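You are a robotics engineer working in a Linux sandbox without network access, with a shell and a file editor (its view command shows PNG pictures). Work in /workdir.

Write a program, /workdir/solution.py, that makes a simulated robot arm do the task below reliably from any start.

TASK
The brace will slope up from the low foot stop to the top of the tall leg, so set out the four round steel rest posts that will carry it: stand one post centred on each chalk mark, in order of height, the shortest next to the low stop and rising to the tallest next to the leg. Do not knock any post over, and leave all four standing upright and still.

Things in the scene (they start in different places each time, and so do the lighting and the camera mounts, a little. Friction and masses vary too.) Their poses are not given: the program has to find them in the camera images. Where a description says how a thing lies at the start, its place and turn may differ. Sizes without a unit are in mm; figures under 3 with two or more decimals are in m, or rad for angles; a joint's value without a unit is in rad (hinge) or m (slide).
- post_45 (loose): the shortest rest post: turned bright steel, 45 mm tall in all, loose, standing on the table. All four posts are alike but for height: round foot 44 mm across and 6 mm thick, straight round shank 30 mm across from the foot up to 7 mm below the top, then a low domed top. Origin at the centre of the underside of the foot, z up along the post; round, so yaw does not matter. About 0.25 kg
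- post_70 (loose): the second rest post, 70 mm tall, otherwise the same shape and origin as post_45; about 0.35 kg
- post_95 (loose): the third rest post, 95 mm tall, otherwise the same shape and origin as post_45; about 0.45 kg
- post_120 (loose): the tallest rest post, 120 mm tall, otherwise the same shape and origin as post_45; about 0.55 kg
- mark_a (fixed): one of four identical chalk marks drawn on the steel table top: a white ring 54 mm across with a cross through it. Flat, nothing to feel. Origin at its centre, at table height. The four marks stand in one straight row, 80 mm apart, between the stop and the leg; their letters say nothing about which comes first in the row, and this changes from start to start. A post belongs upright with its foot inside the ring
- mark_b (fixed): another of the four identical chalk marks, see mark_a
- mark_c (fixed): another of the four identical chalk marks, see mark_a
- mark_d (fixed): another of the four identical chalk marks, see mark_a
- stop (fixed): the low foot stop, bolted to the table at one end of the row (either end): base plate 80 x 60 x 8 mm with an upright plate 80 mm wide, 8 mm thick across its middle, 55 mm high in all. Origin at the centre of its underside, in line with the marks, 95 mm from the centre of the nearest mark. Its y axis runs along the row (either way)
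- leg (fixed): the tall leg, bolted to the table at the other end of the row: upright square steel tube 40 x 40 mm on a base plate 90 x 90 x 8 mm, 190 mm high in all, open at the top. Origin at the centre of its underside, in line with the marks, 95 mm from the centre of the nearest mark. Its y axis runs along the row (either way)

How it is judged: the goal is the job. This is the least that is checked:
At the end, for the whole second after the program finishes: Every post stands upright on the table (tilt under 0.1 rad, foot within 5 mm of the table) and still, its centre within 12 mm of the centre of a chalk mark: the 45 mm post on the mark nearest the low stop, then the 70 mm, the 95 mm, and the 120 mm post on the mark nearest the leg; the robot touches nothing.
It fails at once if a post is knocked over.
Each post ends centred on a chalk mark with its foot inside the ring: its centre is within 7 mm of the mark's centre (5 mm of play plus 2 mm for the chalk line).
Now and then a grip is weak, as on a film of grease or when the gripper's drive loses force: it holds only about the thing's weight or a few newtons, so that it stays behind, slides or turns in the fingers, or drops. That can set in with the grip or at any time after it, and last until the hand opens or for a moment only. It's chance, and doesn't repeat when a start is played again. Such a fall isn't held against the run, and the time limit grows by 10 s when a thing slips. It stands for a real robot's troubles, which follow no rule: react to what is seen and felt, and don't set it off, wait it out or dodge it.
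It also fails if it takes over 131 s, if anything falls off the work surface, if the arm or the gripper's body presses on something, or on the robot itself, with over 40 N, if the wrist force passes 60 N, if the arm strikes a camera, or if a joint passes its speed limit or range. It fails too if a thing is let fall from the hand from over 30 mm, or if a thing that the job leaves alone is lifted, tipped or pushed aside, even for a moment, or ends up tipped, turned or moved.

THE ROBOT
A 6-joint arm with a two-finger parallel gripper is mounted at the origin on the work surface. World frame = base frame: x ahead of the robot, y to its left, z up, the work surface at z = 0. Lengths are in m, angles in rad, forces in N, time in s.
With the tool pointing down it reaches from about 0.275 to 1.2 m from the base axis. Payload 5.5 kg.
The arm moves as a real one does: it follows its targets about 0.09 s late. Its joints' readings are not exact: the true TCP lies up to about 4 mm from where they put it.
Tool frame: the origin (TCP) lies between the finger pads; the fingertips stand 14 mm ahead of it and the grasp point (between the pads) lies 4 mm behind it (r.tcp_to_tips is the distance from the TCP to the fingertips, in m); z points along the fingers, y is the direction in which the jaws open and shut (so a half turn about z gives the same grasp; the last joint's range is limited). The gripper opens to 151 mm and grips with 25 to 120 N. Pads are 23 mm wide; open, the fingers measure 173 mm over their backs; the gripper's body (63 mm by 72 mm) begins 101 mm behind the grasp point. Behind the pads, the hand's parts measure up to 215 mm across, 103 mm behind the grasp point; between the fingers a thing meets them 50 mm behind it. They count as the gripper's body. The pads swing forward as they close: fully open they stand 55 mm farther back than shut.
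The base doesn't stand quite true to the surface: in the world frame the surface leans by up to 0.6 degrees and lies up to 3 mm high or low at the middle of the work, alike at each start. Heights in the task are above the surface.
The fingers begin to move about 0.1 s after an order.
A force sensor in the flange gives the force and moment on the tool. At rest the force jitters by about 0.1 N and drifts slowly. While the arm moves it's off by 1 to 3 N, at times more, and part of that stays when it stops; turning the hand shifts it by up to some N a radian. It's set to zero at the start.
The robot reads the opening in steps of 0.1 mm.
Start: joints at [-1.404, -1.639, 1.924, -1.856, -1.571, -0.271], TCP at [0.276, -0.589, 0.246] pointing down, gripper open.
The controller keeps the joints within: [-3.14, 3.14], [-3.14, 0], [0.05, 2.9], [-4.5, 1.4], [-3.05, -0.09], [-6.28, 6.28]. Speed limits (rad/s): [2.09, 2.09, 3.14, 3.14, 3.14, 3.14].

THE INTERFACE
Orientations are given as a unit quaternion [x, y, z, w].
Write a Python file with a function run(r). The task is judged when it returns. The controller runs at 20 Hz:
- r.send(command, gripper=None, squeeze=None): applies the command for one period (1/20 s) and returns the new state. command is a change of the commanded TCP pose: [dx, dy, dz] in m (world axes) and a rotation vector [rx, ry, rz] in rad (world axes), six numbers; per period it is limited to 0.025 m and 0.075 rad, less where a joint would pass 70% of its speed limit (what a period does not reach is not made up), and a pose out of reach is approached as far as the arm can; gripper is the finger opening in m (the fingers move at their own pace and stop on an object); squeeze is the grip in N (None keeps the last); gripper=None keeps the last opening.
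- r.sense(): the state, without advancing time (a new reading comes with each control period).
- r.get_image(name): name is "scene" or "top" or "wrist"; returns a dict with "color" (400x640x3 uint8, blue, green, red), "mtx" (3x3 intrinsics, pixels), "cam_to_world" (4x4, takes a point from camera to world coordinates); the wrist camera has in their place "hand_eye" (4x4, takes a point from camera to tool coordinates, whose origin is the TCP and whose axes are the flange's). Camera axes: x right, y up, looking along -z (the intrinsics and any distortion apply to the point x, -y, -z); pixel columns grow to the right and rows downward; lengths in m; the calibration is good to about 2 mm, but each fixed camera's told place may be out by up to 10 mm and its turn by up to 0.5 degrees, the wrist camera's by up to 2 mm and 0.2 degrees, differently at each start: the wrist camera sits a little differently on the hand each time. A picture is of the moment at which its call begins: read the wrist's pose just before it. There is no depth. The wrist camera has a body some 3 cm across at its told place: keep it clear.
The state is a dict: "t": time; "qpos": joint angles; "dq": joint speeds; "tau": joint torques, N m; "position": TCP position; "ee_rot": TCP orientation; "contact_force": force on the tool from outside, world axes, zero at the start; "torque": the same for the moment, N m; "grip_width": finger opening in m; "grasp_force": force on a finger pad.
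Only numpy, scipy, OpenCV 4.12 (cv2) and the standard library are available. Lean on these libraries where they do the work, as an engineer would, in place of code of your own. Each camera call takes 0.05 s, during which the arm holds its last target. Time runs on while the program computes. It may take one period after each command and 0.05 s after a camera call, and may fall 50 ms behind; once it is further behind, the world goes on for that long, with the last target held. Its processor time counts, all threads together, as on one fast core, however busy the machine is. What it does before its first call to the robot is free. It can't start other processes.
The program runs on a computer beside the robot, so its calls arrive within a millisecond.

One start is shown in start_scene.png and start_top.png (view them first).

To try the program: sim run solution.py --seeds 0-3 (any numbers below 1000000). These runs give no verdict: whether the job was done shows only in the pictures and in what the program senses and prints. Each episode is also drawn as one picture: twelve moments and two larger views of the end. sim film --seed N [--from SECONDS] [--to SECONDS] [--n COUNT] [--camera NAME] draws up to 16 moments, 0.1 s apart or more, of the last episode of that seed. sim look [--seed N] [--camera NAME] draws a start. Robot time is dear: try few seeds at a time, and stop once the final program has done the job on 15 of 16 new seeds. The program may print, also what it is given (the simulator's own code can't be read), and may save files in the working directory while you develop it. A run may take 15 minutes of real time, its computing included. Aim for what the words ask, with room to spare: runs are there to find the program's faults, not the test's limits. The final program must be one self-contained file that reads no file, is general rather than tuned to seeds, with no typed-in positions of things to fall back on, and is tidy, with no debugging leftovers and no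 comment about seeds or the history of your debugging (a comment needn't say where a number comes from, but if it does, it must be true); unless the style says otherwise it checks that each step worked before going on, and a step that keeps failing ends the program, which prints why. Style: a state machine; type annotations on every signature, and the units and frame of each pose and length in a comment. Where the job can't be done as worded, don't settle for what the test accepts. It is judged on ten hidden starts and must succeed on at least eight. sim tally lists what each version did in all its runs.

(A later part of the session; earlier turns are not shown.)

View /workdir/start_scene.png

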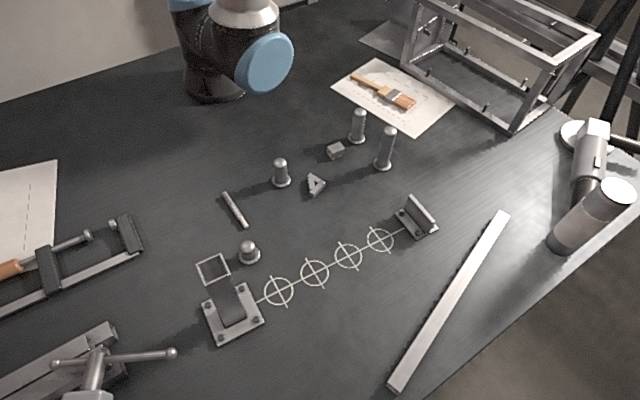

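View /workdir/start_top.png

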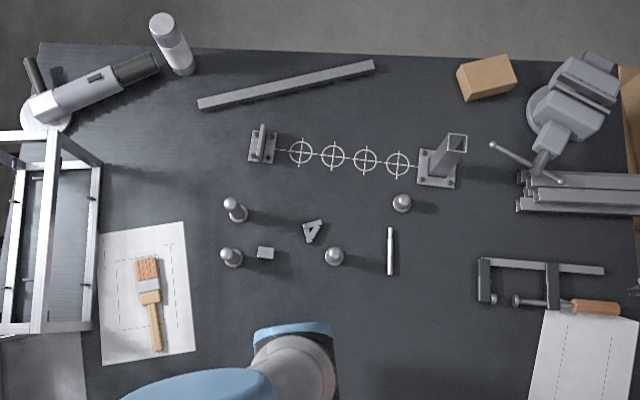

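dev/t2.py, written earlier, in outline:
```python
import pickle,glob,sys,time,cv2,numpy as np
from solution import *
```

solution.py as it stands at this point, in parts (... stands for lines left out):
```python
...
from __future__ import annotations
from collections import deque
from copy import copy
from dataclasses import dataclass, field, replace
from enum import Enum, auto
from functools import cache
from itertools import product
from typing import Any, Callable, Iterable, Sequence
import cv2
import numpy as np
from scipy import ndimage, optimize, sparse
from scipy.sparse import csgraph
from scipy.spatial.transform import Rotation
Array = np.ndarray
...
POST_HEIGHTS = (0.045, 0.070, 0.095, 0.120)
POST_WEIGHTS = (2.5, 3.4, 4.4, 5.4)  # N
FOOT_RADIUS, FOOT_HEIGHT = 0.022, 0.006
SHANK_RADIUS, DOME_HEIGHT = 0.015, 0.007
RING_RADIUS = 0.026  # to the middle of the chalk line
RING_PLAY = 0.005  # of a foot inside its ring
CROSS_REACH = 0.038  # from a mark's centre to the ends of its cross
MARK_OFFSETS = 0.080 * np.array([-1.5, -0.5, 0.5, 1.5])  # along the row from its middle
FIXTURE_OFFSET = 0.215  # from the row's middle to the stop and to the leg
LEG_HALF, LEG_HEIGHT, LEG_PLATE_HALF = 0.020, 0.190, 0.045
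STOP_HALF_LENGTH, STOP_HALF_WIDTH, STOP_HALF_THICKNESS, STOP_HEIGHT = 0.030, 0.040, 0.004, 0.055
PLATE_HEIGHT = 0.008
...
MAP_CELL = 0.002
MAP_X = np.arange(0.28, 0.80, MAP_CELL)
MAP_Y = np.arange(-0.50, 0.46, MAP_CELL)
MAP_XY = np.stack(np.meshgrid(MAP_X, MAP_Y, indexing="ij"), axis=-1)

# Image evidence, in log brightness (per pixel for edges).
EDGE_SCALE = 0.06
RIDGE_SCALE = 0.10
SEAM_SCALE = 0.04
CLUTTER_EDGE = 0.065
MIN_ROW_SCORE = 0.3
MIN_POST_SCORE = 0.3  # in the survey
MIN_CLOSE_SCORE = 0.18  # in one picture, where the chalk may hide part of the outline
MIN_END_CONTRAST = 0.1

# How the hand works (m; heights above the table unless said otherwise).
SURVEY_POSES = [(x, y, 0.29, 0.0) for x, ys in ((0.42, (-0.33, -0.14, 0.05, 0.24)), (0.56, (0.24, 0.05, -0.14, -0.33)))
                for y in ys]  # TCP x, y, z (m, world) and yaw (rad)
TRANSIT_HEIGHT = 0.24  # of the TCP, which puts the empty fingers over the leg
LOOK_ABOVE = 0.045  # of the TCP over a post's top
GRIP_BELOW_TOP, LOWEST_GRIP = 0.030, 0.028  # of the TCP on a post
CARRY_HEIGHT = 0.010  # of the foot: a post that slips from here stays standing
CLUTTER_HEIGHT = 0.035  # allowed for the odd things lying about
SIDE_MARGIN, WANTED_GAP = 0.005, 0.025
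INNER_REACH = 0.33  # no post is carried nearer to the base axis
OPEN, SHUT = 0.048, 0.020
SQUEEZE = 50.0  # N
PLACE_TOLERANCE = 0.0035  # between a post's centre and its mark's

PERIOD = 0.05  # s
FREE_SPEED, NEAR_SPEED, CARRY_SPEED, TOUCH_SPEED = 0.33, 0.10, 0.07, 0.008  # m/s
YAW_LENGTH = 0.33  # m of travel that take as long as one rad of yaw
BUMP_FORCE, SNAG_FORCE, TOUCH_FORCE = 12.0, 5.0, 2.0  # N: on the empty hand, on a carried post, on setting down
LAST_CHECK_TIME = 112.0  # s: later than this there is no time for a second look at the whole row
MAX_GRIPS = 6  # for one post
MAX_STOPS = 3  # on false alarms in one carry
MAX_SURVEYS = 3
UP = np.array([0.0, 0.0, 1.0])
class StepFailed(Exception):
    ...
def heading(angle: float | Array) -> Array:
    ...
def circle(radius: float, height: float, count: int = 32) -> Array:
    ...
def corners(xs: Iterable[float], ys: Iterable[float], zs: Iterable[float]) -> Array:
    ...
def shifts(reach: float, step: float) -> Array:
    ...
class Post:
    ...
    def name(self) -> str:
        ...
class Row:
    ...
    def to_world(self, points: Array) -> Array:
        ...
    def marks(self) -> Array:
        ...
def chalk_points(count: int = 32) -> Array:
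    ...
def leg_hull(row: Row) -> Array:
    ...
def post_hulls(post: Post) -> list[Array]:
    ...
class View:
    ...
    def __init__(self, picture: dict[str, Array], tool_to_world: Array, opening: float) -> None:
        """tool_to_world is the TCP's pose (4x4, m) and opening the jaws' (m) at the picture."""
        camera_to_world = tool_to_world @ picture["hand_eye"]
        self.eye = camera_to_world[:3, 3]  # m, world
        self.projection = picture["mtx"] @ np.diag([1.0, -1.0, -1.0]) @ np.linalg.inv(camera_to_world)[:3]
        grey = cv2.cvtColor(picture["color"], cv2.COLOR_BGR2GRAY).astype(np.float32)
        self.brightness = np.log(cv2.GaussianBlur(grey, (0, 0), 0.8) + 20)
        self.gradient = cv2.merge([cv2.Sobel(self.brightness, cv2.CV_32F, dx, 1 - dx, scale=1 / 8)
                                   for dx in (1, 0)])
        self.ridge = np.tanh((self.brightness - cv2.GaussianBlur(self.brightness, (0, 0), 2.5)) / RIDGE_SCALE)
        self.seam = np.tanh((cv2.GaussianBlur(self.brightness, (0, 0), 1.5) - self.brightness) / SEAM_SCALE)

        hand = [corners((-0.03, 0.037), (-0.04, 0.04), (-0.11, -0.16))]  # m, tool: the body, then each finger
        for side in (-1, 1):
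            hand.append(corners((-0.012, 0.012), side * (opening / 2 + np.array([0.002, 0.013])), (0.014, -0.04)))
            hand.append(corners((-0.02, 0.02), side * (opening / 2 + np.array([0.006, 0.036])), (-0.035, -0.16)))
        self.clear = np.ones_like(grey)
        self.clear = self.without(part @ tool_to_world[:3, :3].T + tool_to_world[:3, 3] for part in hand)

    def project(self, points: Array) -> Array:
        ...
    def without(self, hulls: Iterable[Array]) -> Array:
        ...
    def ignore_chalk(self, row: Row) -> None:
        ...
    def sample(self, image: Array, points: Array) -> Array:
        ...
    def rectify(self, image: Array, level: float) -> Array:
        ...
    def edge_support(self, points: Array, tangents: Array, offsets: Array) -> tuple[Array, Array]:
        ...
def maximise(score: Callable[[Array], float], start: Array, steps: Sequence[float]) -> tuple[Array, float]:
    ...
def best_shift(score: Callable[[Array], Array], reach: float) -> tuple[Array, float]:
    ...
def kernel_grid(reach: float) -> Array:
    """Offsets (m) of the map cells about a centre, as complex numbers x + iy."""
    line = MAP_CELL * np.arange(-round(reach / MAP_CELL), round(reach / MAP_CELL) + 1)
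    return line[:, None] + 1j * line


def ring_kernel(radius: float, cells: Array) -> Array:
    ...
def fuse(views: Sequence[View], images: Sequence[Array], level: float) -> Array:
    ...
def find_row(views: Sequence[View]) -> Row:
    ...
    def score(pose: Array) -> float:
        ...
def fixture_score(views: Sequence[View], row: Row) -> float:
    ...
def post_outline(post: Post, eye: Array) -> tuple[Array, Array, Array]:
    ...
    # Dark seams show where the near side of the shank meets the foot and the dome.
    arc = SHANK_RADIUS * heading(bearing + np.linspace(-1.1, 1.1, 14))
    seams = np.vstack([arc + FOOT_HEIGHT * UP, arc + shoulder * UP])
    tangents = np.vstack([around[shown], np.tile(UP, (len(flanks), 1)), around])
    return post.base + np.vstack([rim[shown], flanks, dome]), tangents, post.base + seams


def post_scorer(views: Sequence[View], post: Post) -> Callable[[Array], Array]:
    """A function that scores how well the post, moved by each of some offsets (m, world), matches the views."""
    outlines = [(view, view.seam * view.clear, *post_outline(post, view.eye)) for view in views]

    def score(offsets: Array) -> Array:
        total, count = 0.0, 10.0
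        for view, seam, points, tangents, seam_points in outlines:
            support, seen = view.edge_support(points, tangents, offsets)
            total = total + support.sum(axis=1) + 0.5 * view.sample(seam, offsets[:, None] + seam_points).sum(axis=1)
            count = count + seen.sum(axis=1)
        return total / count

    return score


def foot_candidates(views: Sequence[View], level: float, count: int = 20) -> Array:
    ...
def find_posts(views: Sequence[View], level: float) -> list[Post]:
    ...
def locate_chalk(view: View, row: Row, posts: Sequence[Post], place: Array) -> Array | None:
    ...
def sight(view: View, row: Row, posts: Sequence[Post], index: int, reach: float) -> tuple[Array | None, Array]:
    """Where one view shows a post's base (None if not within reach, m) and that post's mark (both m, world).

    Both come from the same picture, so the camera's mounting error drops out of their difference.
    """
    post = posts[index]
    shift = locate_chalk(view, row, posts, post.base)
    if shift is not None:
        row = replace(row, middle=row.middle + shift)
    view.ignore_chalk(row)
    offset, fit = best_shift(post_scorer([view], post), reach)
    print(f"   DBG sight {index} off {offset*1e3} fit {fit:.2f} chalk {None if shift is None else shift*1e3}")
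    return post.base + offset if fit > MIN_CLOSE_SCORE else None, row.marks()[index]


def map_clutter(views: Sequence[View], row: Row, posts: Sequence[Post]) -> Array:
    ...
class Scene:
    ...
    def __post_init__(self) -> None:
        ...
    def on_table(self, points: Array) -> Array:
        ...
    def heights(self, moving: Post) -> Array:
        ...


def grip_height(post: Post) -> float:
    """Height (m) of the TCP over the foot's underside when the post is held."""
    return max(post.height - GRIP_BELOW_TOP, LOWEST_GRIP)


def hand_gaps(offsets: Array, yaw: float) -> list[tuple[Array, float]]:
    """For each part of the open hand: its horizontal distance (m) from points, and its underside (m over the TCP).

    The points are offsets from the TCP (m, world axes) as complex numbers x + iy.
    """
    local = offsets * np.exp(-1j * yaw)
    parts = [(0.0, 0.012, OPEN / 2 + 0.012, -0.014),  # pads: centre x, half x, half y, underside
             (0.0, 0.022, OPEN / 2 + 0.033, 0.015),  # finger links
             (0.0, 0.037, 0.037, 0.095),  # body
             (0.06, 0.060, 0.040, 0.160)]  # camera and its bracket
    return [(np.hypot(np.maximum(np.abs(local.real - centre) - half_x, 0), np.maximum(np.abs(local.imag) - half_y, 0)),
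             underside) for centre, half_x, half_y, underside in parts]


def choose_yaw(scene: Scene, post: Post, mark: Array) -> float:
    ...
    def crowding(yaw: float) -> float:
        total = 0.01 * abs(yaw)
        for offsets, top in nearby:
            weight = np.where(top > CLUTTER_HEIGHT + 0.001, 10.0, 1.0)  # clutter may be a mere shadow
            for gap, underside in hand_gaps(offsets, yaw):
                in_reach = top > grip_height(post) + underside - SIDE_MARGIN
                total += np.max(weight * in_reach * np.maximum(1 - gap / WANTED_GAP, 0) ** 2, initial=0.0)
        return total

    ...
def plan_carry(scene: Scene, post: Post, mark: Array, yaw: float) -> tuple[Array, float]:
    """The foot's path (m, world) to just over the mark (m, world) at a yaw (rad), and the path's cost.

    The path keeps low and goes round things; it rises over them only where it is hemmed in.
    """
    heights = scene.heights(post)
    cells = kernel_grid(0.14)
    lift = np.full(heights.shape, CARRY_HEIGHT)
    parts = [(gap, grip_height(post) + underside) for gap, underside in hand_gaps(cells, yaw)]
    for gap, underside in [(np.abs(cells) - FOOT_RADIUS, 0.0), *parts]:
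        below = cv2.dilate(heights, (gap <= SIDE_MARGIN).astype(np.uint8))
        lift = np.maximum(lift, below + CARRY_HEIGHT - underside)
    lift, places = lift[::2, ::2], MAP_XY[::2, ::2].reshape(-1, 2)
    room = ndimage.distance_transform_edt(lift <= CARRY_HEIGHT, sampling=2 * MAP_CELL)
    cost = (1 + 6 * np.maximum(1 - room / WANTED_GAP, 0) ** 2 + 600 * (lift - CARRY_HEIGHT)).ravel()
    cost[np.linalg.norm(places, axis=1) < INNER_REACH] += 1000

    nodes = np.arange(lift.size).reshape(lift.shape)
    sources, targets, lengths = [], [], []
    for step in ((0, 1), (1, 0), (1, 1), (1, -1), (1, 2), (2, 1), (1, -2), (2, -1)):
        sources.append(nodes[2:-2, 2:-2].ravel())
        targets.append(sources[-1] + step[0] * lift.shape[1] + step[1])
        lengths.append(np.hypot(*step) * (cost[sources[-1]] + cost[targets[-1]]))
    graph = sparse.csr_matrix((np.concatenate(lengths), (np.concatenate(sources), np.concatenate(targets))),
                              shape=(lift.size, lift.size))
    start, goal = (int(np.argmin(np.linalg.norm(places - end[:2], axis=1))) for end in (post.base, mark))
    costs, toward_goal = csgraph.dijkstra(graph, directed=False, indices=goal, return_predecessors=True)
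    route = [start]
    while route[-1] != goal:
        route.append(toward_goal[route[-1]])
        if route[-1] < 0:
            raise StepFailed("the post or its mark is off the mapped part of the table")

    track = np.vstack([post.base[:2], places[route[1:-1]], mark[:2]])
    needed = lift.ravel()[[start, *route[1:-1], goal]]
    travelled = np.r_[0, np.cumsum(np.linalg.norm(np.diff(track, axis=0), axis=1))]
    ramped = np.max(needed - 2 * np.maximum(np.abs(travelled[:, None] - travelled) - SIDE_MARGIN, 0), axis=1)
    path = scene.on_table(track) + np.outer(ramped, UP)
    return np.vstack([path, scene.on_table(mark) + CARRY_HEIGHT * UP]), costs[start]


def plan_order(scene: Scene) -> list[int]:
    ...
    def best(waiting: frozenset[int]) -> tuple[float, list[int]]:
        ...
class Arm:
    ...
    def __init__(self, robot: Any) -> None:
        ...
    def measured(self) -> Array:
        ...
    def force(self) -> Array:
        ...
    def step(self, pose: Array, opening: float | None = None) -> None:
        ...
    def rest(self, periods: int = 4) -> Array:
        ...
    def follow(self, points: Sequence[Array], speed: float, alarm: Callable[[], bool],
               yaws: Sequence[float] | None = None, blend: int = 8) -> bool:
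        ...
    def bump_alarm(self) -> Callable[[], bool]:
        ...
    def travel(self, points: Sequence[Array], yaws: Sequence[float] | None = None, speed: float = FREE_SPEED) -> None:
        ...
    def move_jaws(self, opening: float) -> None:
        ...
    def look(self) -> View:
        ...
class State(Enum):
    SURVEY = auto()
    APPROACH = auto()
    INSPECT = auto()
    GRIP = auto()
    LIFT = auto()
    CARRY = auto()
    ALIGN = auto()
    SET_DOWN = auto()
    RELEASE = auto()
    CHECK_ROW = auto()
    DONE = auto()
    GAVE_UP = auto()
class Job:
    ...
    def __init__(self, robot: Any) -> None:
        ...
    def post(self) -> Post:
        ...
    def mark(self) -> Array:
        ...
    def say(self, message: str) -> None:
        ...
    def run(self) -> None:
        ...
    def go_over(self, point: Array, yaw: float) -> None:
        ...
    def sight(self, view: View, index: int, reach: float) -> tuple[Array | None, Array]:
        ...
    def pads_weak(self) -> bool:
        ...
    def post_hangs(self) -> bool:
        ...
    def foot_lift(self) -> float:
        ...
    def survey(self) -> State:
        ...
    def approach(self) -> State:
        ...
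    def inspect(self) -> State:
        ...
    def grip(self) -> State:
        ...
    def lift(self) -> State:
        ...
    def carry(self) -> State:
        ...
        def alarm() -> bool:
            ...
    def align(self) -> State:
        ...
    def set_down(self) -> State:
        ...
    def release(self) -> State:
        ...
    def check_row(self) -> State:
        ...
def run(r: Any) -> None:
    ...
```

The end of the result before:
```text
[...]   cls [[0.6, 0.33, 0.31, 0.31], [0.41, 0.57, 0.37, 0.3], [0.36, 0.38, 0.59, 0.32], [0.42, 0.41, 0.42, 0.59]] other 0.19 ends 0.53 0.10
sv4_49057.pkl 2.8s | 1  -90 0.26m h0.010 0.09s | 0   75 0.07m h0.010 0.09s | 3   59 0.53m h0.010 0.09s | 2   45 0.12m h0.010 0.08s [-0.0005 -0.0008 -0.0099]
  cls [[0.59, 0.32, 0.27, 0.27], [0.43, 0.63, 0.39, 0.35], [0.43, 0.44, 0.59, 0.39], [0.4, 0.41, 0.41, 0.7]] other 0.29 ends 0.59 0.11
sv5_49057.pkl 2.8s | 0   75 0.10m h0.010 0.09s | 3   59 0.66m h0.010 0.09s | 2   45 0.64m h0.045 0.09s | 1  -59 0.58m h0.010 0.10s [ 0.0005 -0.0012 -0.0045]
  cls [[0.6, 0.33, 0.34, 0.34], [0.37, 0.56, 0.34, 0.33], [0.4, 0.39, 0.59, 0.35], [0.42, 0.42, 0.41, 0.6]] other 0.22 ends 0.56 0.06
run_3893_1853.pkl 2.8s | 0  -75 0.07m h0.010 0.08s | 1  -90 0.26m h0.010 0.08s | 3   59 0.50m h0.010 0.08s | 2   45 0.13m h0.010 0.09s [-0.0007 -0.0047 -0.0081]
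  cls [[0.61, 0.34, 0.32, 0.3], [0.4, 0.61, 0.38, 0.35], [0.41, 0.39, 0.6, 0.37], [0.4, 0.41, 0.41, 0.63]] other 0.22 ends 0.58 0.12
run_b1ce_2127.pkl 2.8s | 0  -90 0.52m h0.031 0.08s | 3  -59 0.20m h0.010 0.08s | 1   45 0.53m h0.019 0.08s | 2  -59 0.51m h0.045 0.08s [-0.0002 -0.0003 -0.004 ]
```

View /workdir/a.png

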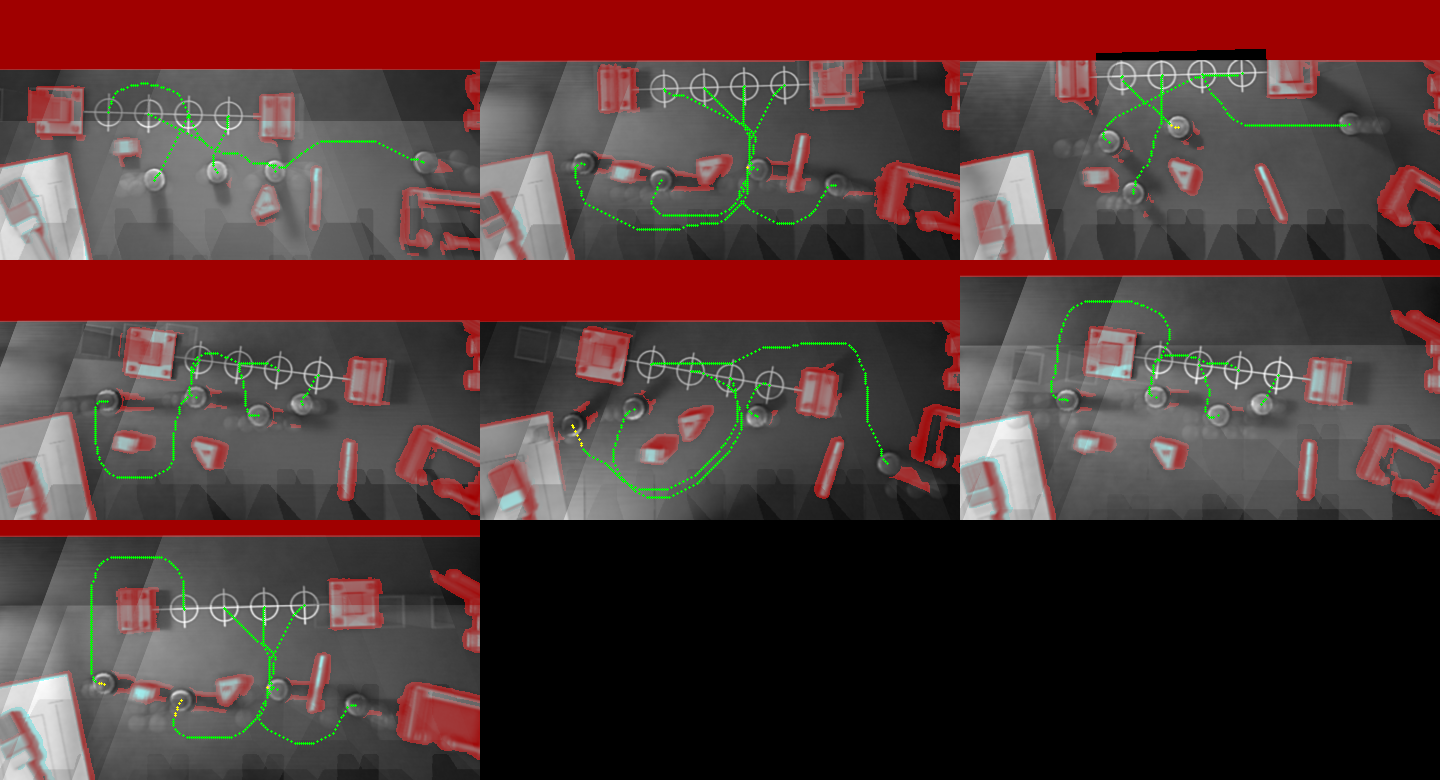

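```bash
cd /workdir; cat > dev/t6.py <<'E'
from t2 import *
L=pickle.load(open(glob.glob('data/run_b1ce*')[0],'rb'))['imgs'][:8]
sheet([d['color'] for d in L],'a.png',2)
E
python3 dev/t6.py
```

View /workdir/a.png

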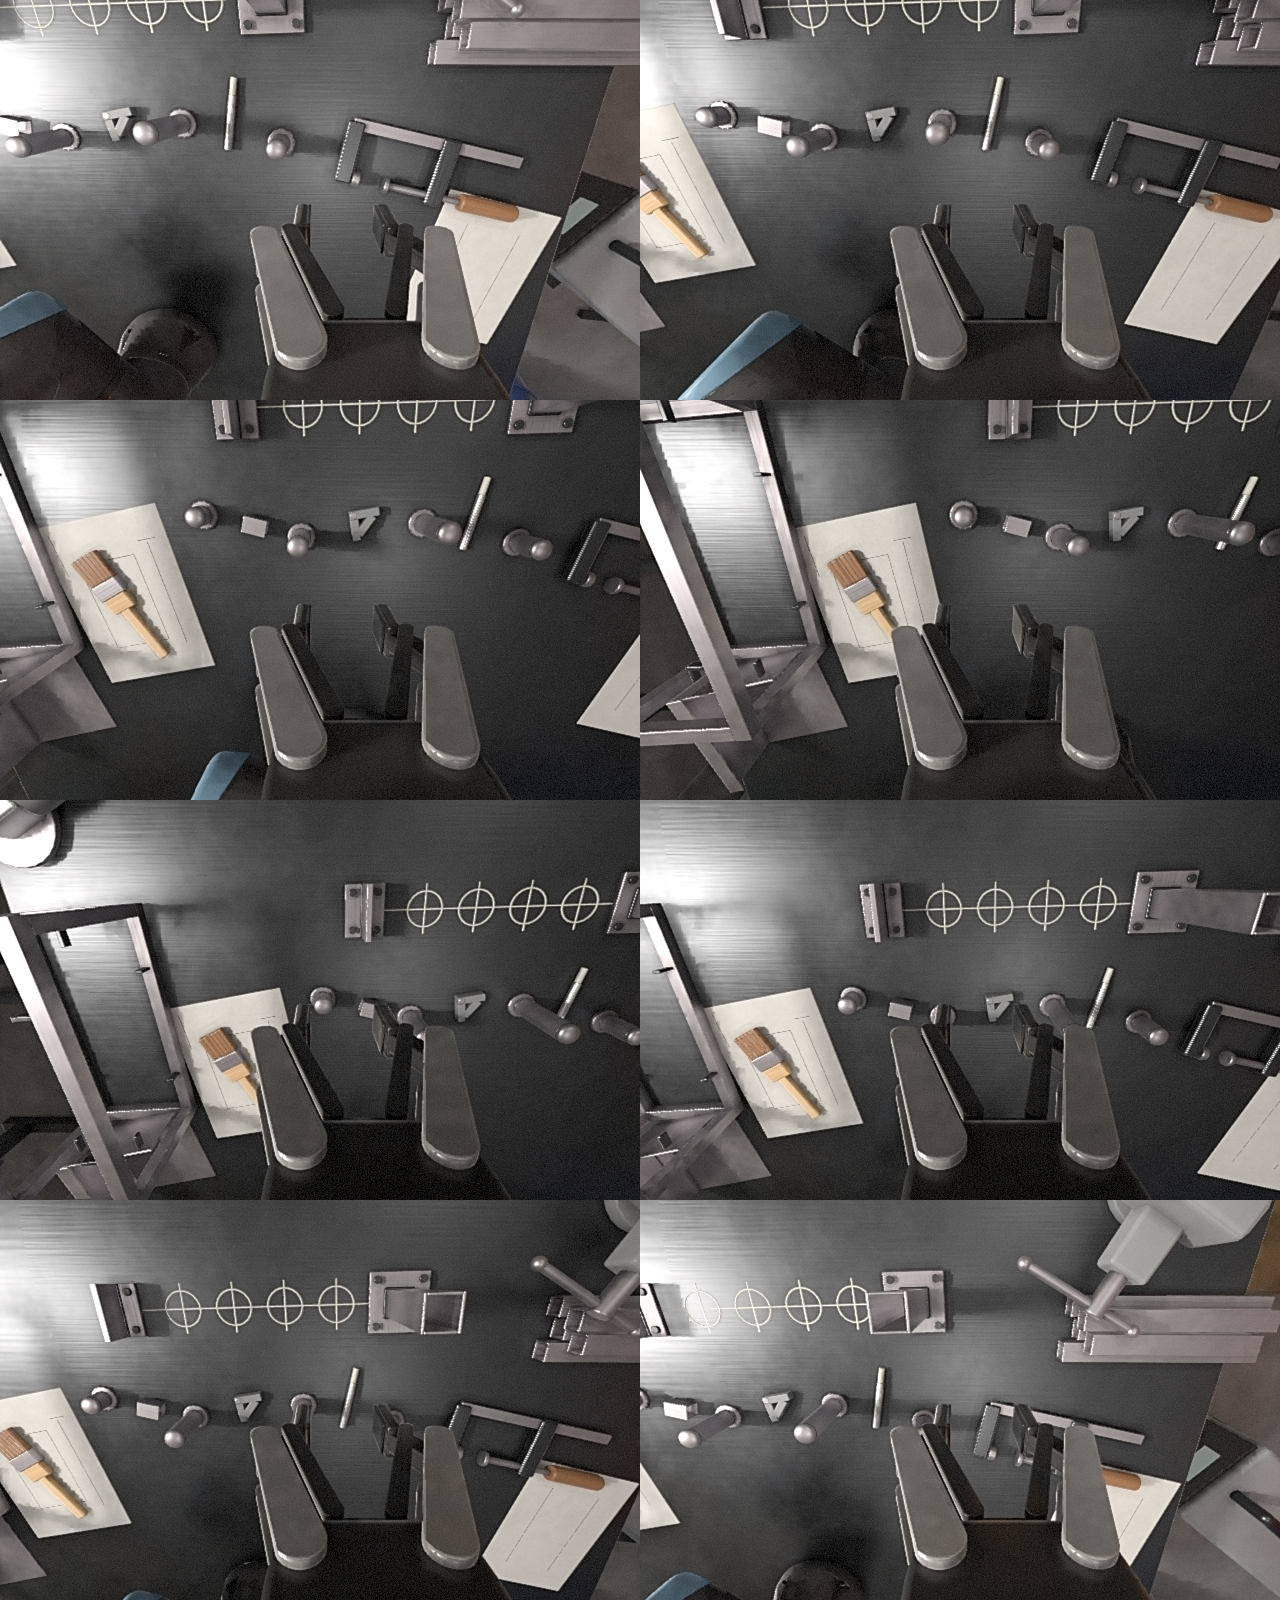

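```bash
cd /workdir; cat > dev/t6.py <<'E'
from t2 import *
V=[mk(d) for d in pickle.load(open(glob.glob('data/run_b1ce*')[0],'rb'))['imgs'][:8]]
def tri(i,a,j,b):
    X=cv2.triangulatePoints(V[i].projection,V[j].projection,np.array(a,float),np.array(b,float));return (X[:3,0]/X[3]).round(3)
print('handle',tri(6,(538,63),7,(384,63)),tri(0,(516,9),7,(493,131)))
print('frame base',tri(2,(80,250),3,(183,250)),'top',tri(3,(105,338),4,(118,398)))
print('bars',tri(0,(445,38),1,(588,38)), 'clamp',tri(0,(343,178),1,(460,178)),tri(0,(357,120),1,(480,120)))
print('block',tri(2,(246,116),3,(369,116)),'tri',tri(1,(257,109),2,(381,109)))
E
python3 dev/t6.py
```

```text
handle [ 0.682 -0.393  0.087] [ 0.6   -0.544  0.087]
frame base [0.231 0.507 0.005] top [0.116 0.622 0.101]
bars [ 0.575 -0.48   0.044] clamp [ 0.375 -0.352  0.023] [ 0.466 -0.372  0.015]
block [0.472 0.179 0.012] tri [ 0.482 -0.028  0.012]
```

```bash
cd /workdir; python3 - <<'E'
def rep(a,b):
    global s
    assert a in s,a
    s=s.replace(a,b)
s=open('dev/part1.py').read()
rep("post: Post) -> Callable[[Array], Array]:","post: Post, seam_weight: float = 0.0) -> Callable[[Array], Array]:")
rep("[(view, view.seam * view.clear, *post_outline","[(view, *post_outline")
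rep("for view, seam, points,","for view, points,")
rep("total = total + support.sum(axis=1) + 0.5 * view.sample(seam, offsets[:, None] + seam_points).sum(axis=1)","seams = view.sample(view.seam, offsets[:, None] + seam_points)\n            total = total + support.sum(axis=1) + seam_weight * seams.sum(axis=1)")
rep("post_scorer([view], post), reach)","post_scorer([view], post, SEAM_WEIGHT), reach)")
rep("SEAM_SCALE = 0.04","SEAM_SCALE = 0.04\nSEAM_WEIGHT = 0.5  # against an edge, in pictures close enough to show the seams")
rep("        self.seam = np.tanh((cv2.GaussianBlur(self.brightness, (0, 0), 1.5) - self.brightness) / SEAM_SCALE)\n","")
rep("for part in hand)\n","for part in hand)\n        self.seam = self.clear * np.tanh((cv2.GaussianBlur(self.brightness, (0, 0), 1.5) - self.brightness) / SEAM_SCALE)\n")
rep("MIN_POST_SCORE = 0.3 ","MIN_POST_SCORE = 0.27 ")
rep("CLUTTER_HEIGHT = 0.035","CLUTTER_HEIGHT = 0.030")
rep("OPEN, SHUT =","SIDE_REACH = 0.31  # beyond this world |y| things are seen too slantwise to map their raised parts\nOPEN, SHUT =")
open('dev/part1.py','w').write(s)
s=open('dev/part2.py').read()
rep("] += 1000\n","] += 1000\n    cost[np.abs(places[:, 1]) > SIDE_REACH] += 12\n")
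rep("def hand_gaps(offsets: Array, yaw: float)","def hand_gaps(offsets: Array, yaw: float, opening: float)")
rep("For each part of the open hand","For each part of the hand")
rep("as complex numbers x + iy.\n    \"\"\"\n    local","as complex numbers x + iy; the hand has the given\n    yaw (rad) and jaw opening (m).\n    \"\"\"\n    local")
rep("OPEN / 2 + 0.0","opening / 2 + 0.0")
rep("hand_gaps(offsets, yaw):","hand_gaps(offsets, yaw, OPEN):")
rep("hand_gaps(cells, yaw)]","hand_gaps(cells, yaw, OPEN - SIDE_MARGIN * 2)]")
rep("underside - SIDE_MARGIN\n","underside - 0.015\n")
open('dev/part2.py','w').write(s)
E
cat dev/part1.py dev/part2.py > solution.py; cat solution.py dev/wrap.py > dev/logged.py;python3 dev/t2.py data/sv[01345]* data/run*; mkdir -p data/old; mv data/run* data/old; sim run dev/logged.py --seeds 3-6
```

```text
  cls [[0.39, 0.24, 0.23, 0.23], [0.3, 0.45, 0.27, 0.26], [0.28, 0.29, 0.42, 0.26], [0.29, 0.35, 0.35, 0.49]] other 0.21 ends 0.55 0.16
sv0_49057.pkl 3.0s | 0   75 0.12m h0.010 0.09s | 2    0 0.29m h0.010 0.09s | 3  -59 0.76m h0.010 0.10s | 1   59 0.15m h0.010 0.11s [-0.0018 -0.002  -0.0075]
  cls [[0.44, 0.27, 0.19, 0.23], [0.36, 0.52, 0.3, 0.29], [0.29, 0.33, 0.46, 0.27], [0.31, 0.32, 0.33, 0.51]] other 0.17 ends 0.53 0.07
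sv1_49057.pkl 2.8s | 3  -59 0.20m h0.010 0.08s | 0  -90 0.77m h0.010 0.09s | 1   59 0.51m h0.010 0.09s | 2  -59 0.48m h0.010 0.09s [ 0.0003  0.0022 -0.0074]
  cls [[0.47, 0.31, 0.27, 0.25], [0.28, 0.52, 0.27, 0.28], [0.35, 0.39, 0.53, 0.34], [0.35, 0.35, 0.39, 0.53]] other 0.31 ends 0.51 0.09
sv3_49057.pkl 2.7s | 3  -59 0.34m h0.010 0.08s | 0   59 0.15m h0.010 0.08s | 1   59 0.25m h0.010 0.08s | 2  -59 0.35m h0.010 0.08s [-0.0021  0.0003 -0.0105]
  cls [[0.49, 0.29, 0.26, 0.26], [0.36, 0.45, 0.3, 0.25], [0.31, 0.32, 0.48, 0.29], [0.34, 0.33, 0.35, 0.47]] other 0.16 ends 0.53 0.10
sv4_49057.pkl 2.7s | 0   75 0.07m h0.010 0.08s | 1  -90 0.26m h0.010 0.08s | 2  -59 0.12m h0.010 0.09s | 3   59 0.53m h0.010 0.09s [-0.0005  0.0007 -0.0103]
  cls [[0.5, 0.29, 0.24, 0.23], [0.35, 0.51, 0.33, 0.29], [0.34, 0.35, 0.47, 0.32], [0.34, 0.37, 0.37, 0.62]] other 0.32 ends 0.59 0.11
sv5_49057.pkl 2.7s | 0   59 0.09m h0.010 0.08s | 3   59 0.69m h0.010 0.09s | 2   45 0.64m h0.040 0.09s | 1  -59 0.57m h0.010 0.09s [ 0.0005  0.0017 -0.0093]
  cls [[0.5, 0.29, 0.29, 0.28], [0.3, 0.45, 0.28, 0.28], [0.34, 0.34, 0.48, 0.3], [0.34, 0.33, 0.34, 0.48]] other 0.25 ends 0.56 0.06
run_3893_1853.pkl 2.9s | 0  -90 0.07m h0.010 0.09s | 1  -90 0.26m h0.010 0.09s | 2  -59 0.13m h0.010 0.09s | 3   59 0.51m h0.010 0.08s [-0.0007 -0.0048 -0.0094]
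  cls [[0.49, 0.28, 0.27, 0.24], [0.37, 0.53, 0.35, 0.32], [0.34, 0.34, 0.49, 0.31], [0.36, 0.37, 0.37, 0.55]] other 0.24 ends 0.58 0.12
run_b1ce_2127.pkl 2.8s | 0  -90 0.51m h0.010 0.09s | 3  -59 0.20m h0.010 0.09s | 1   59 0.52m h0.010 0.09s | 2  -59 0.51m h0.040 0.09s [-0.0002 -0.0012 -0.0058]
seed 3: ran (80.62 s, 3.67 s of it while the program computed)
  peaks (forces smoothed over 0.04 s; joint_speed as a share of its limit): {'wrist_N': 10.31, 'joint_speed': 0.49}
  printed:
       DBG sight 0 off [ 0.4 -0.4  0. ] fit 0.51 chalk None
       DBG load [ 0.15  0.17 -3.15]
      19.1 s  DBG carry yaw -1.57 len 0.510 top 0.009
       DBG load [ 0.39  0.02 -2.69]
       DBG sight 0 off [-0.8 -1.2  0. ] fit 0.37 chalk [0.  1.4 0. ]
       DBG down False 0.5 [-1.34  0.14  5.65]
       DBG sight 0 off [-1.   0.4  0. ] fit 0.37 chalk [0.  1.4 0. ]
       DBG miss [-0.4   1.63 -0.08]
      30.4 s  the 45 mm post stands 1.7 mm from its mark's centre
       DBG sight 3 off [-0.4 -0.4  0. ] fit 0.50 chalk None
       DBG load [ 0.23 -0.41 -6.36]
      35.2 s  DBG carry yaw -1.05 len 0.196 top 0.011
       DBG load [-0.07 -0.08 -5.69]
       DBG sight 3 off [-0.4 -1.   0. ] fit 0.35 chalk [0.6 0.  0. ]
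       DBG down False 0.5 [-1.89  1.73  6.71]
       DBG sight 3 off [-1.  -0.2  0. ] fit 0.40 chalk [0. 0. 0.]
       DBG miss [-0.16  0.91  0.07]
      42.2 s  the 120 mm post stands 0.9 mm from its mark's centre
       DBG sight 1 off [ 1.  -0.8  0. ] fit 0.43 chalk None
       DBG load [-0.02  0.2  -4.93]
      48.2 s  DBG carry yaw 1.05 len 0.520 top 0.011
       DBG load [-0.42 -0.22 -4.3 ]
       DBG sight 1 off [0.2 0.  0. ] fit 0.38 chalk [1.8 1.  0. ]
       DBG down False 1.2 [-1.57  0.27  4.79]
       DBG sight 1 off [ 0.8 -0.4  0. ] fit 0.25 chalk [1.  0.8 0. ]
       DBG miss [ 1.07 -0.12 -0.02]
      59.7 s  the 70 mm post stands 1.1 mm from its mark's centre
       DBG sight 2 off [-0.4  0.   0. ] fit 0.54 chalk None
       DBG load [ 0.    0.13 -5.99]
      65.8 s  DBG carry yaw -1.05 len 0.507 top 0.039
       DBG load [-0.43  0.09 -5.49]
       DBG sight 2 off [-0.2 -1.4  0. ] fit 0.36 chalk [0.8 0.2 0. ]
       DBG down False 0.4 [-1.49  0.8   5.37]
       DBG sight 2 off [-1.2 -0.2  0. ] fit 0.41 chalk [0.2 0.2 0. ]
       DBG miss [-0.7   1.34  0.02]
      77.3 s  the 95 mm post stands 1.5 mm from its mark's centre
       DBG sight 0 off [-0.2 -0.6  0. ] fit 0.30 chalk [0.2 0.  0. ]
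       DBG final [-0.8   2.43 -0.08]
       DBG sight 1 off [-2.8  0.6  0. ] fit 0.20 chalk [ 0.6 -0.2  0. ]
       DBG final [-1.33  1.48 -0.02]
       DBG sight 2 off [-0.4 -0.8  0. ] fit 0.22 chalk [ 0.6 -0.2  0. ]
       DBG final [-1.5   0.94  0.02]
       DBG sight 3 off [-0.2 -0.4  0. ] fit 0.32 chalk [ 0.6 -0.2  0. ]
       DBG final [-0.96  0.71  0.07]
      79.3 s  all four posts stand on their marks
    log b1ce_1492
seed 4: ran (78.56 s, 3.86 s of it while the program computed)
  peaks (forces smoothed over 0.04 s; joint_speed as a share of its limit): {'wrist_N': 9.04, 'joint_speed': 0.39}
  printed:
       DBG sight 2 off [ 0.  -0.4  0. ] fit 0.46 chalk None
       DBG load [ 0.27 -0.03 -6.17]
      18.3 s  DBG carry yaw 0.00 len 0.638 top 0.010
       DBG load [-0.27 -0.21 -5.82]
       DBG sight 2 off [-0.4 -1.6  0. ] fit 0.31 chalk [0.8 0.6 0. ]
       DBG down False 0.3 [-0.41  0.5   2.09]
       DBG sight 2 off [-0.8 -0.6  0. ] fit 0.26 chalk [0.4 0.4 0. ]
       DBG miss [-0.42  1.41  0.09]
      31.6 s  the 95 mm post stands 1.5 mm from its mark's centre
       DBG sight 1 off [0.2 1.  0. ] fit 0.48 chalk None
       DBG load [ 0.07  0.06 -5.05]
      37.2 s  DBG carry yaw -1.57 len 0.286 top 0.037
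       DBG load [-0.19  0.31 -4.28]
       DBG sight 1 off [-1.   1.2  0. ] fit 0.26 chalk [0.2 0.6 0. ]
       DBG down False 0.1 [-0.45  0.5   3.47]
       DBG sight 1 off [-1.   0.2  0. ] fit 0.31 chalk [-0.2  0.6  0. ]
       DBG miss [ 0.04 -0.87 -0.17]
      45.7 s  the 70 mm post stands 0.9 mm from its mark's centre
       DBG sight 0 off [0.4 0.2 0. ] fit 0.49 chalk None
       DBG load [-0.15 -0.05 -4.04]
      51.0 s  DBG carry yaw -1.57 len 0.465 top 0.007
       DBG load [-0.81 -0.05 -3.15]
       DBG sight 0 off [-0.4 -1.2  0. ] fit 0.35 chalk [0.2 1.  0. ]
       DBG down False -0.8 [-1.82  0.34  7.8 ]
       DBG sight 0 off [-1.  -0.6  0. ] fit 0.37 chalk [0. 1. 0.]
       DBG miss [-0.35  0.6  -0.48]
      61.9 s  the 45 mm post stands 0.7 mm from its mark's centre
       DBG sight 3 off [0.8 0.4 0. ] fit 0.41 chalk None
       DBG load [-0.06 -0.14 -5.78]
      68.5 s  DBG carry yaw 1.05 len 0.188 top 0.009
       DBG load [-0.75  0.32 -5.4 ]
       DBG sight 3 off [0.2 0.6 0. ] fit 0.35 chalk [1.6 1.  0. ]
       DBG down False 0.4 [-0.94  0.88  4.31]
       DBG sight 3 off [0.2 0.2 0. ] fit 0.29 chalk [1.2 0.6 0. ]
       DBG miss [0.18 0.14 0.39]
      75.4 s  the 120 mm post stands 0.2 mm from its mark's centre
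       DBG sight 0 off [-0.4 -0.6  0. ] fit 0.31 chalk [ 0.4 -0.2  0. ]
       DBG final [-1.15  1.2  -0.47]
       DBG sight 1 off [-1.8 -1.   0. ] fit 0.25 chalk [ 0.4 -0.2  0. ]
       DBG final [-2.36 -1.07 -0.17]
       DBG sight 2 off [ 0.2 -0.6  0. ] fit 0.18 chalk [ 0.6 -0.2  0. ]
       DBG final [-0.42  1.41  0.09]
       DBG sight 3 off [-0.6 -0.6  0. ] fit 0.35 chalk [ 0.2 -0.4  0. ]
       DBG final [0.58 0.54 0.38]
      77.2 s  all four posts stand on their marks
    log 4cc5_1447
seed 5: ran (73.65 s, 3.9 s of it while the program computed)
  peaks (forces smoothed over 0.04 s; joint_speed as a share of its limit): {'wrist_N': 9.3, 'joint_speed': 0.42}
  printed:
       DBG sight 3 off [-2.   0.2  0. ] fit 0.55 chalk [-2.  1.  0.]
       DBG load [-0.13 -0.19 -6.49]
      18.8 s  DBG carry yaw -1.05 len 0.346 top 0.009
       DBG load [-0.34  0.16 -5.98]
       DBG sight 3 off [-0.6 -1.4  0. ] fit 0.31 chalk [-1.  -0.2  0. ]
       DBG down False -0.6 [-1.15  0.58  5.97]
       DBG sight 3 off [-1.2 -1.4  0. ] fit 0.38 chalk [-1.4  0.2  0. ]
       DBG miss [-0.38 -0.31  0.18]
      28.1 s  the 120 mm post stands 0.5 mm from its mark's centre
       DBG sight 0 off [-2.8  1.   0. ] fit 0.58 chalk [-2.4  1.2  0. ]
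       DBG load [-0.09 -0.26 -3.65]
      32.7 s  DBG carry yaw -1.57 len 0.162 top 0.024
      33.4 s  DBG stop False
       DBG load [ 0.09 -0.12 -3.6 ]
      33.6 s  DBG carry yaw -1.57 len 0.155 top 0.024
      34.0 s  DBG stop False
       DBG load [ 0.26 -0.01 -3.21]
      34.4 s  DBG carry yaw -1.57 len 0.142 top 0.008
       DBG load [-0.34 -0.54 -3.46]
       DBG sight 0 off [-0.8 -0.8  0. ] fit 0.42 chalk [-2.6  1.8  0. ]
       DBG down False 1.3 [-1.05 -0.22  4.78]
       DBG sight 0 off [-1.8  0.   0. ] fit 0.37 chalk [-2.6  1.8  0. ]
       DBG miss [-1.24  0.81  0.04]
      40.5 s  the 45 mm post stands 1.5 mm from its mark's centre
       DBG sight 1 off [0.2 1.4 0. ] fit 0.48 chalk None
       DBG load [ 0.2   0.27 -4.52]
      47.6 s  DBG carry yaw 1.31 len 0.268 top 0.007
       DBG load [-0.56  0.13 -3.83]
       DBG sight 1 off [2.4 0.  0. ] fit 0.41 chalk [1. 4. 0.]
       DBG down False 0.5 [-0.65  0.07  4.77]
       DBG sight 1 off [2.  0.4 0. ] fit 0.30 chalk [1.  3.6 0. ]
       DBG miss [-0.69  0.86  0.07]
      55.6 s  the 70 mm post stands 1.1 mm from its mark's centre
       DBG sight 2 off [-1.  -0.2  0. ] fit 0.55 chalk None
       DBG load [ 0.13  0.01 -4.71]
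      62.0 s  DBG carry yaw -1.05 len 0.348 top 0.011
       DBG load [-0.15 -0.12 -4.18]
       DBG sight 2 off [ 0.2 -3.   0. ] fit 0.35 chalk [-1.   0.2  0. ]
       DBG down False 6.5 [-1.33  0.43  6.47]
       DBG sight 2 off [-1.6 -0.2  0. ] fit 0.41 chalk [-1.4  0.2  0. ]
       DBG miss [-1.51  2.84  0.12]
      70.3 s  the 95 mm post stands 3.2 mm from its mark's centre
       DBG sight 0 off [3.4 0.4 0. ] fit 0.27 chalk [0.6 0.2 0. ]
       DBG final [-1.04  2.81  0.04]
       DBG sight 1 off [-1.  -2.2  0. ] fit 0.27 chalk [0.6 0.4 0. ]
       DBG final [-1.29  1.86  0.06]
       DBG sight 2 off [ 1.4 -0.4  0. ] fit 0.25 chalk [0.4 0.2 0. ]
       DBG final [-1.91  2.44  0.12]
       DBG sight 3 off [1.8 0.2 0. ] fit 0.36 chalk [0.6 0.6 0. ]
       DBG final [-0.58 -0.51  0.19]
      72.3 s  all four posts stand on their marks
    log bb1e_1348
seed 6: ran (84.41 s, 3.86 s of it while the program computed)
  peaks (forces smoothed over 0.04 s; joint_speed as a share of its limit): {'wrist_N': 10.05, 'joint_speed': 0.38}
  printed:
       DBG sight 0 off [ 1.4 -0.4  0. ] fit 0.39 chalk [1.6 0.6 0. ]
       DBG load [-0.13  0.34 -3.09]
      18.5 s  DBG carry yaw 1.05 len 0.094 top 0.011
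       DBG load [ 0.09  0.89 -2.82]
       DBG sight 0 off [ 2.  -0.2  0. ] fit 0.31 chalk [2. 1. 0.]
       DBG down False 0.4 [-2.22  1.48 10.06]
       DBG sight 0 off [ 1.8 -0.4  0. ] fit 0.29 chalk [1.8 1.  0. ]
       DBG miss [ 0.04 -0.22 -0.04]
      23.9 s  the 45 mm post stands 0.2 mm from its mark's centre
       DBG sight 3 off [1.6 0.2 0. ] fit 0.52 chalk None
       DBG load [ 0.01 -0.1  -7.2 ]
      28.8 s  DBG carry yaw 1.05 len 0.685 top 0.013
       DBG load [-0.18 -0.38 -6.18]
       DBG sight 3 off [ 0.4 -0.6  0. ] fit 0.34 chalk [2.2 2.  0. ]
       DBG down False 2.0 [-1.77  0.36  4.44]
       DBG sight 3 off [ 0.4 -1.   0. ] fit 0.36 chalk [1.2 1.  0. ]
       DBG miss [ 0.67  0.64 -0.  ]
      42.5 s  the 120 mm post stands 0.9 mm from its mark's centre
       DBG sight 2 off [ 2.  -0.2  0. ] fit 0.49 chalk None
       DBG load [-0.22 -0.28 -6.12]
      47.0 s  DBG carry yaw 0.79 len 0.631 top 0.038
       DBG load [ 0.09 -0.63 -5.74]
       DBG sight 2 off [-0.2 -1.2  0. ] fit 0.33 chalk [2.2 1.2 0. ]
       DBG down False -0.3 [-1.71  0.65  5.34]
       DBG sight 2 off [ 0.2 -1.4  0. ] fit 0.34 chalk [1.2 0.4 0. ]
       DBG miss [ 1.13  0.69 -0.02]
      60.7 s  the 95 mm post stands 1.3 mm from its mark's centre
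       DBG sight 1 off [0.  0.2 0. ] fit 0.51 chalk [-0.6  1.4  0. ]
       DBG load [-0.29 -0.03 -4.55]
      66.5 s  DBG carry yaw -1.05 len 0.568 top 0.011
       DBG load [-0.49 -0.47 -3.99]
       DBG sight 1 off [-1.6  0.2  0. ] fit 0.33 chalk [0.  0.8 0. ]
       DBG down False -0.2 [-1.8   0.4   7.94]
       DBG sight 1 off [-1.6 -0.2  0. ] fit 0.37 chalk [-0.4  0.4  0. ]
       DBG miss [ 0.28  0.06 -0.02]
      79.0 s  the 70 mm post stands 0.3 mm from its mark's centre
       DBG sight 0 off [3.4 6.  0. ] fit 0.23 chalk [0.  0.4 0. ]
       DBG final [ 5.24  6.38 -0.03]
       DBG sight 1 off [ 0.8 -2.2  0. ] fit 0.28 chalk [0.  0.2 0. ]
       DBG final [ 0.68 -1.94 -0.02]
       DBG sight 2 off [-1.8  1.2  0. ] fit 0.29 chalk [0. 0. 0.]
       DBG final [ 0.53  2.29 -0.01]
       DBG sight 3 off [-1.6 -0.6  0. ] fit 0.39 chalk [ 0.  -0.2  0. ]
       DBG final [0.27 1.24 0.  ]
       DBG sight 0 off [0.  0.4 0. ] fit 0.30 chalk [1.8 0.8 0. ]
       DBG miss [ 0.04  0.38 -0.03]
      83.0 s  the 45 mm post stands 0.4 mm from its mark's centre
      83.0 s  all four posts stand on their marks
    log 34f6_1563
seed 3 drawn, picture: /workdir/pics/film_13_3.png
seed 4 drawn, picture: /workdir/pics/film_13_4.png
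seed 5 drawn, picture: /workdir/pics/film_13_5.png
seed 6 drawn, picture: /workdir/pics/film_13_6.png
4 run
```

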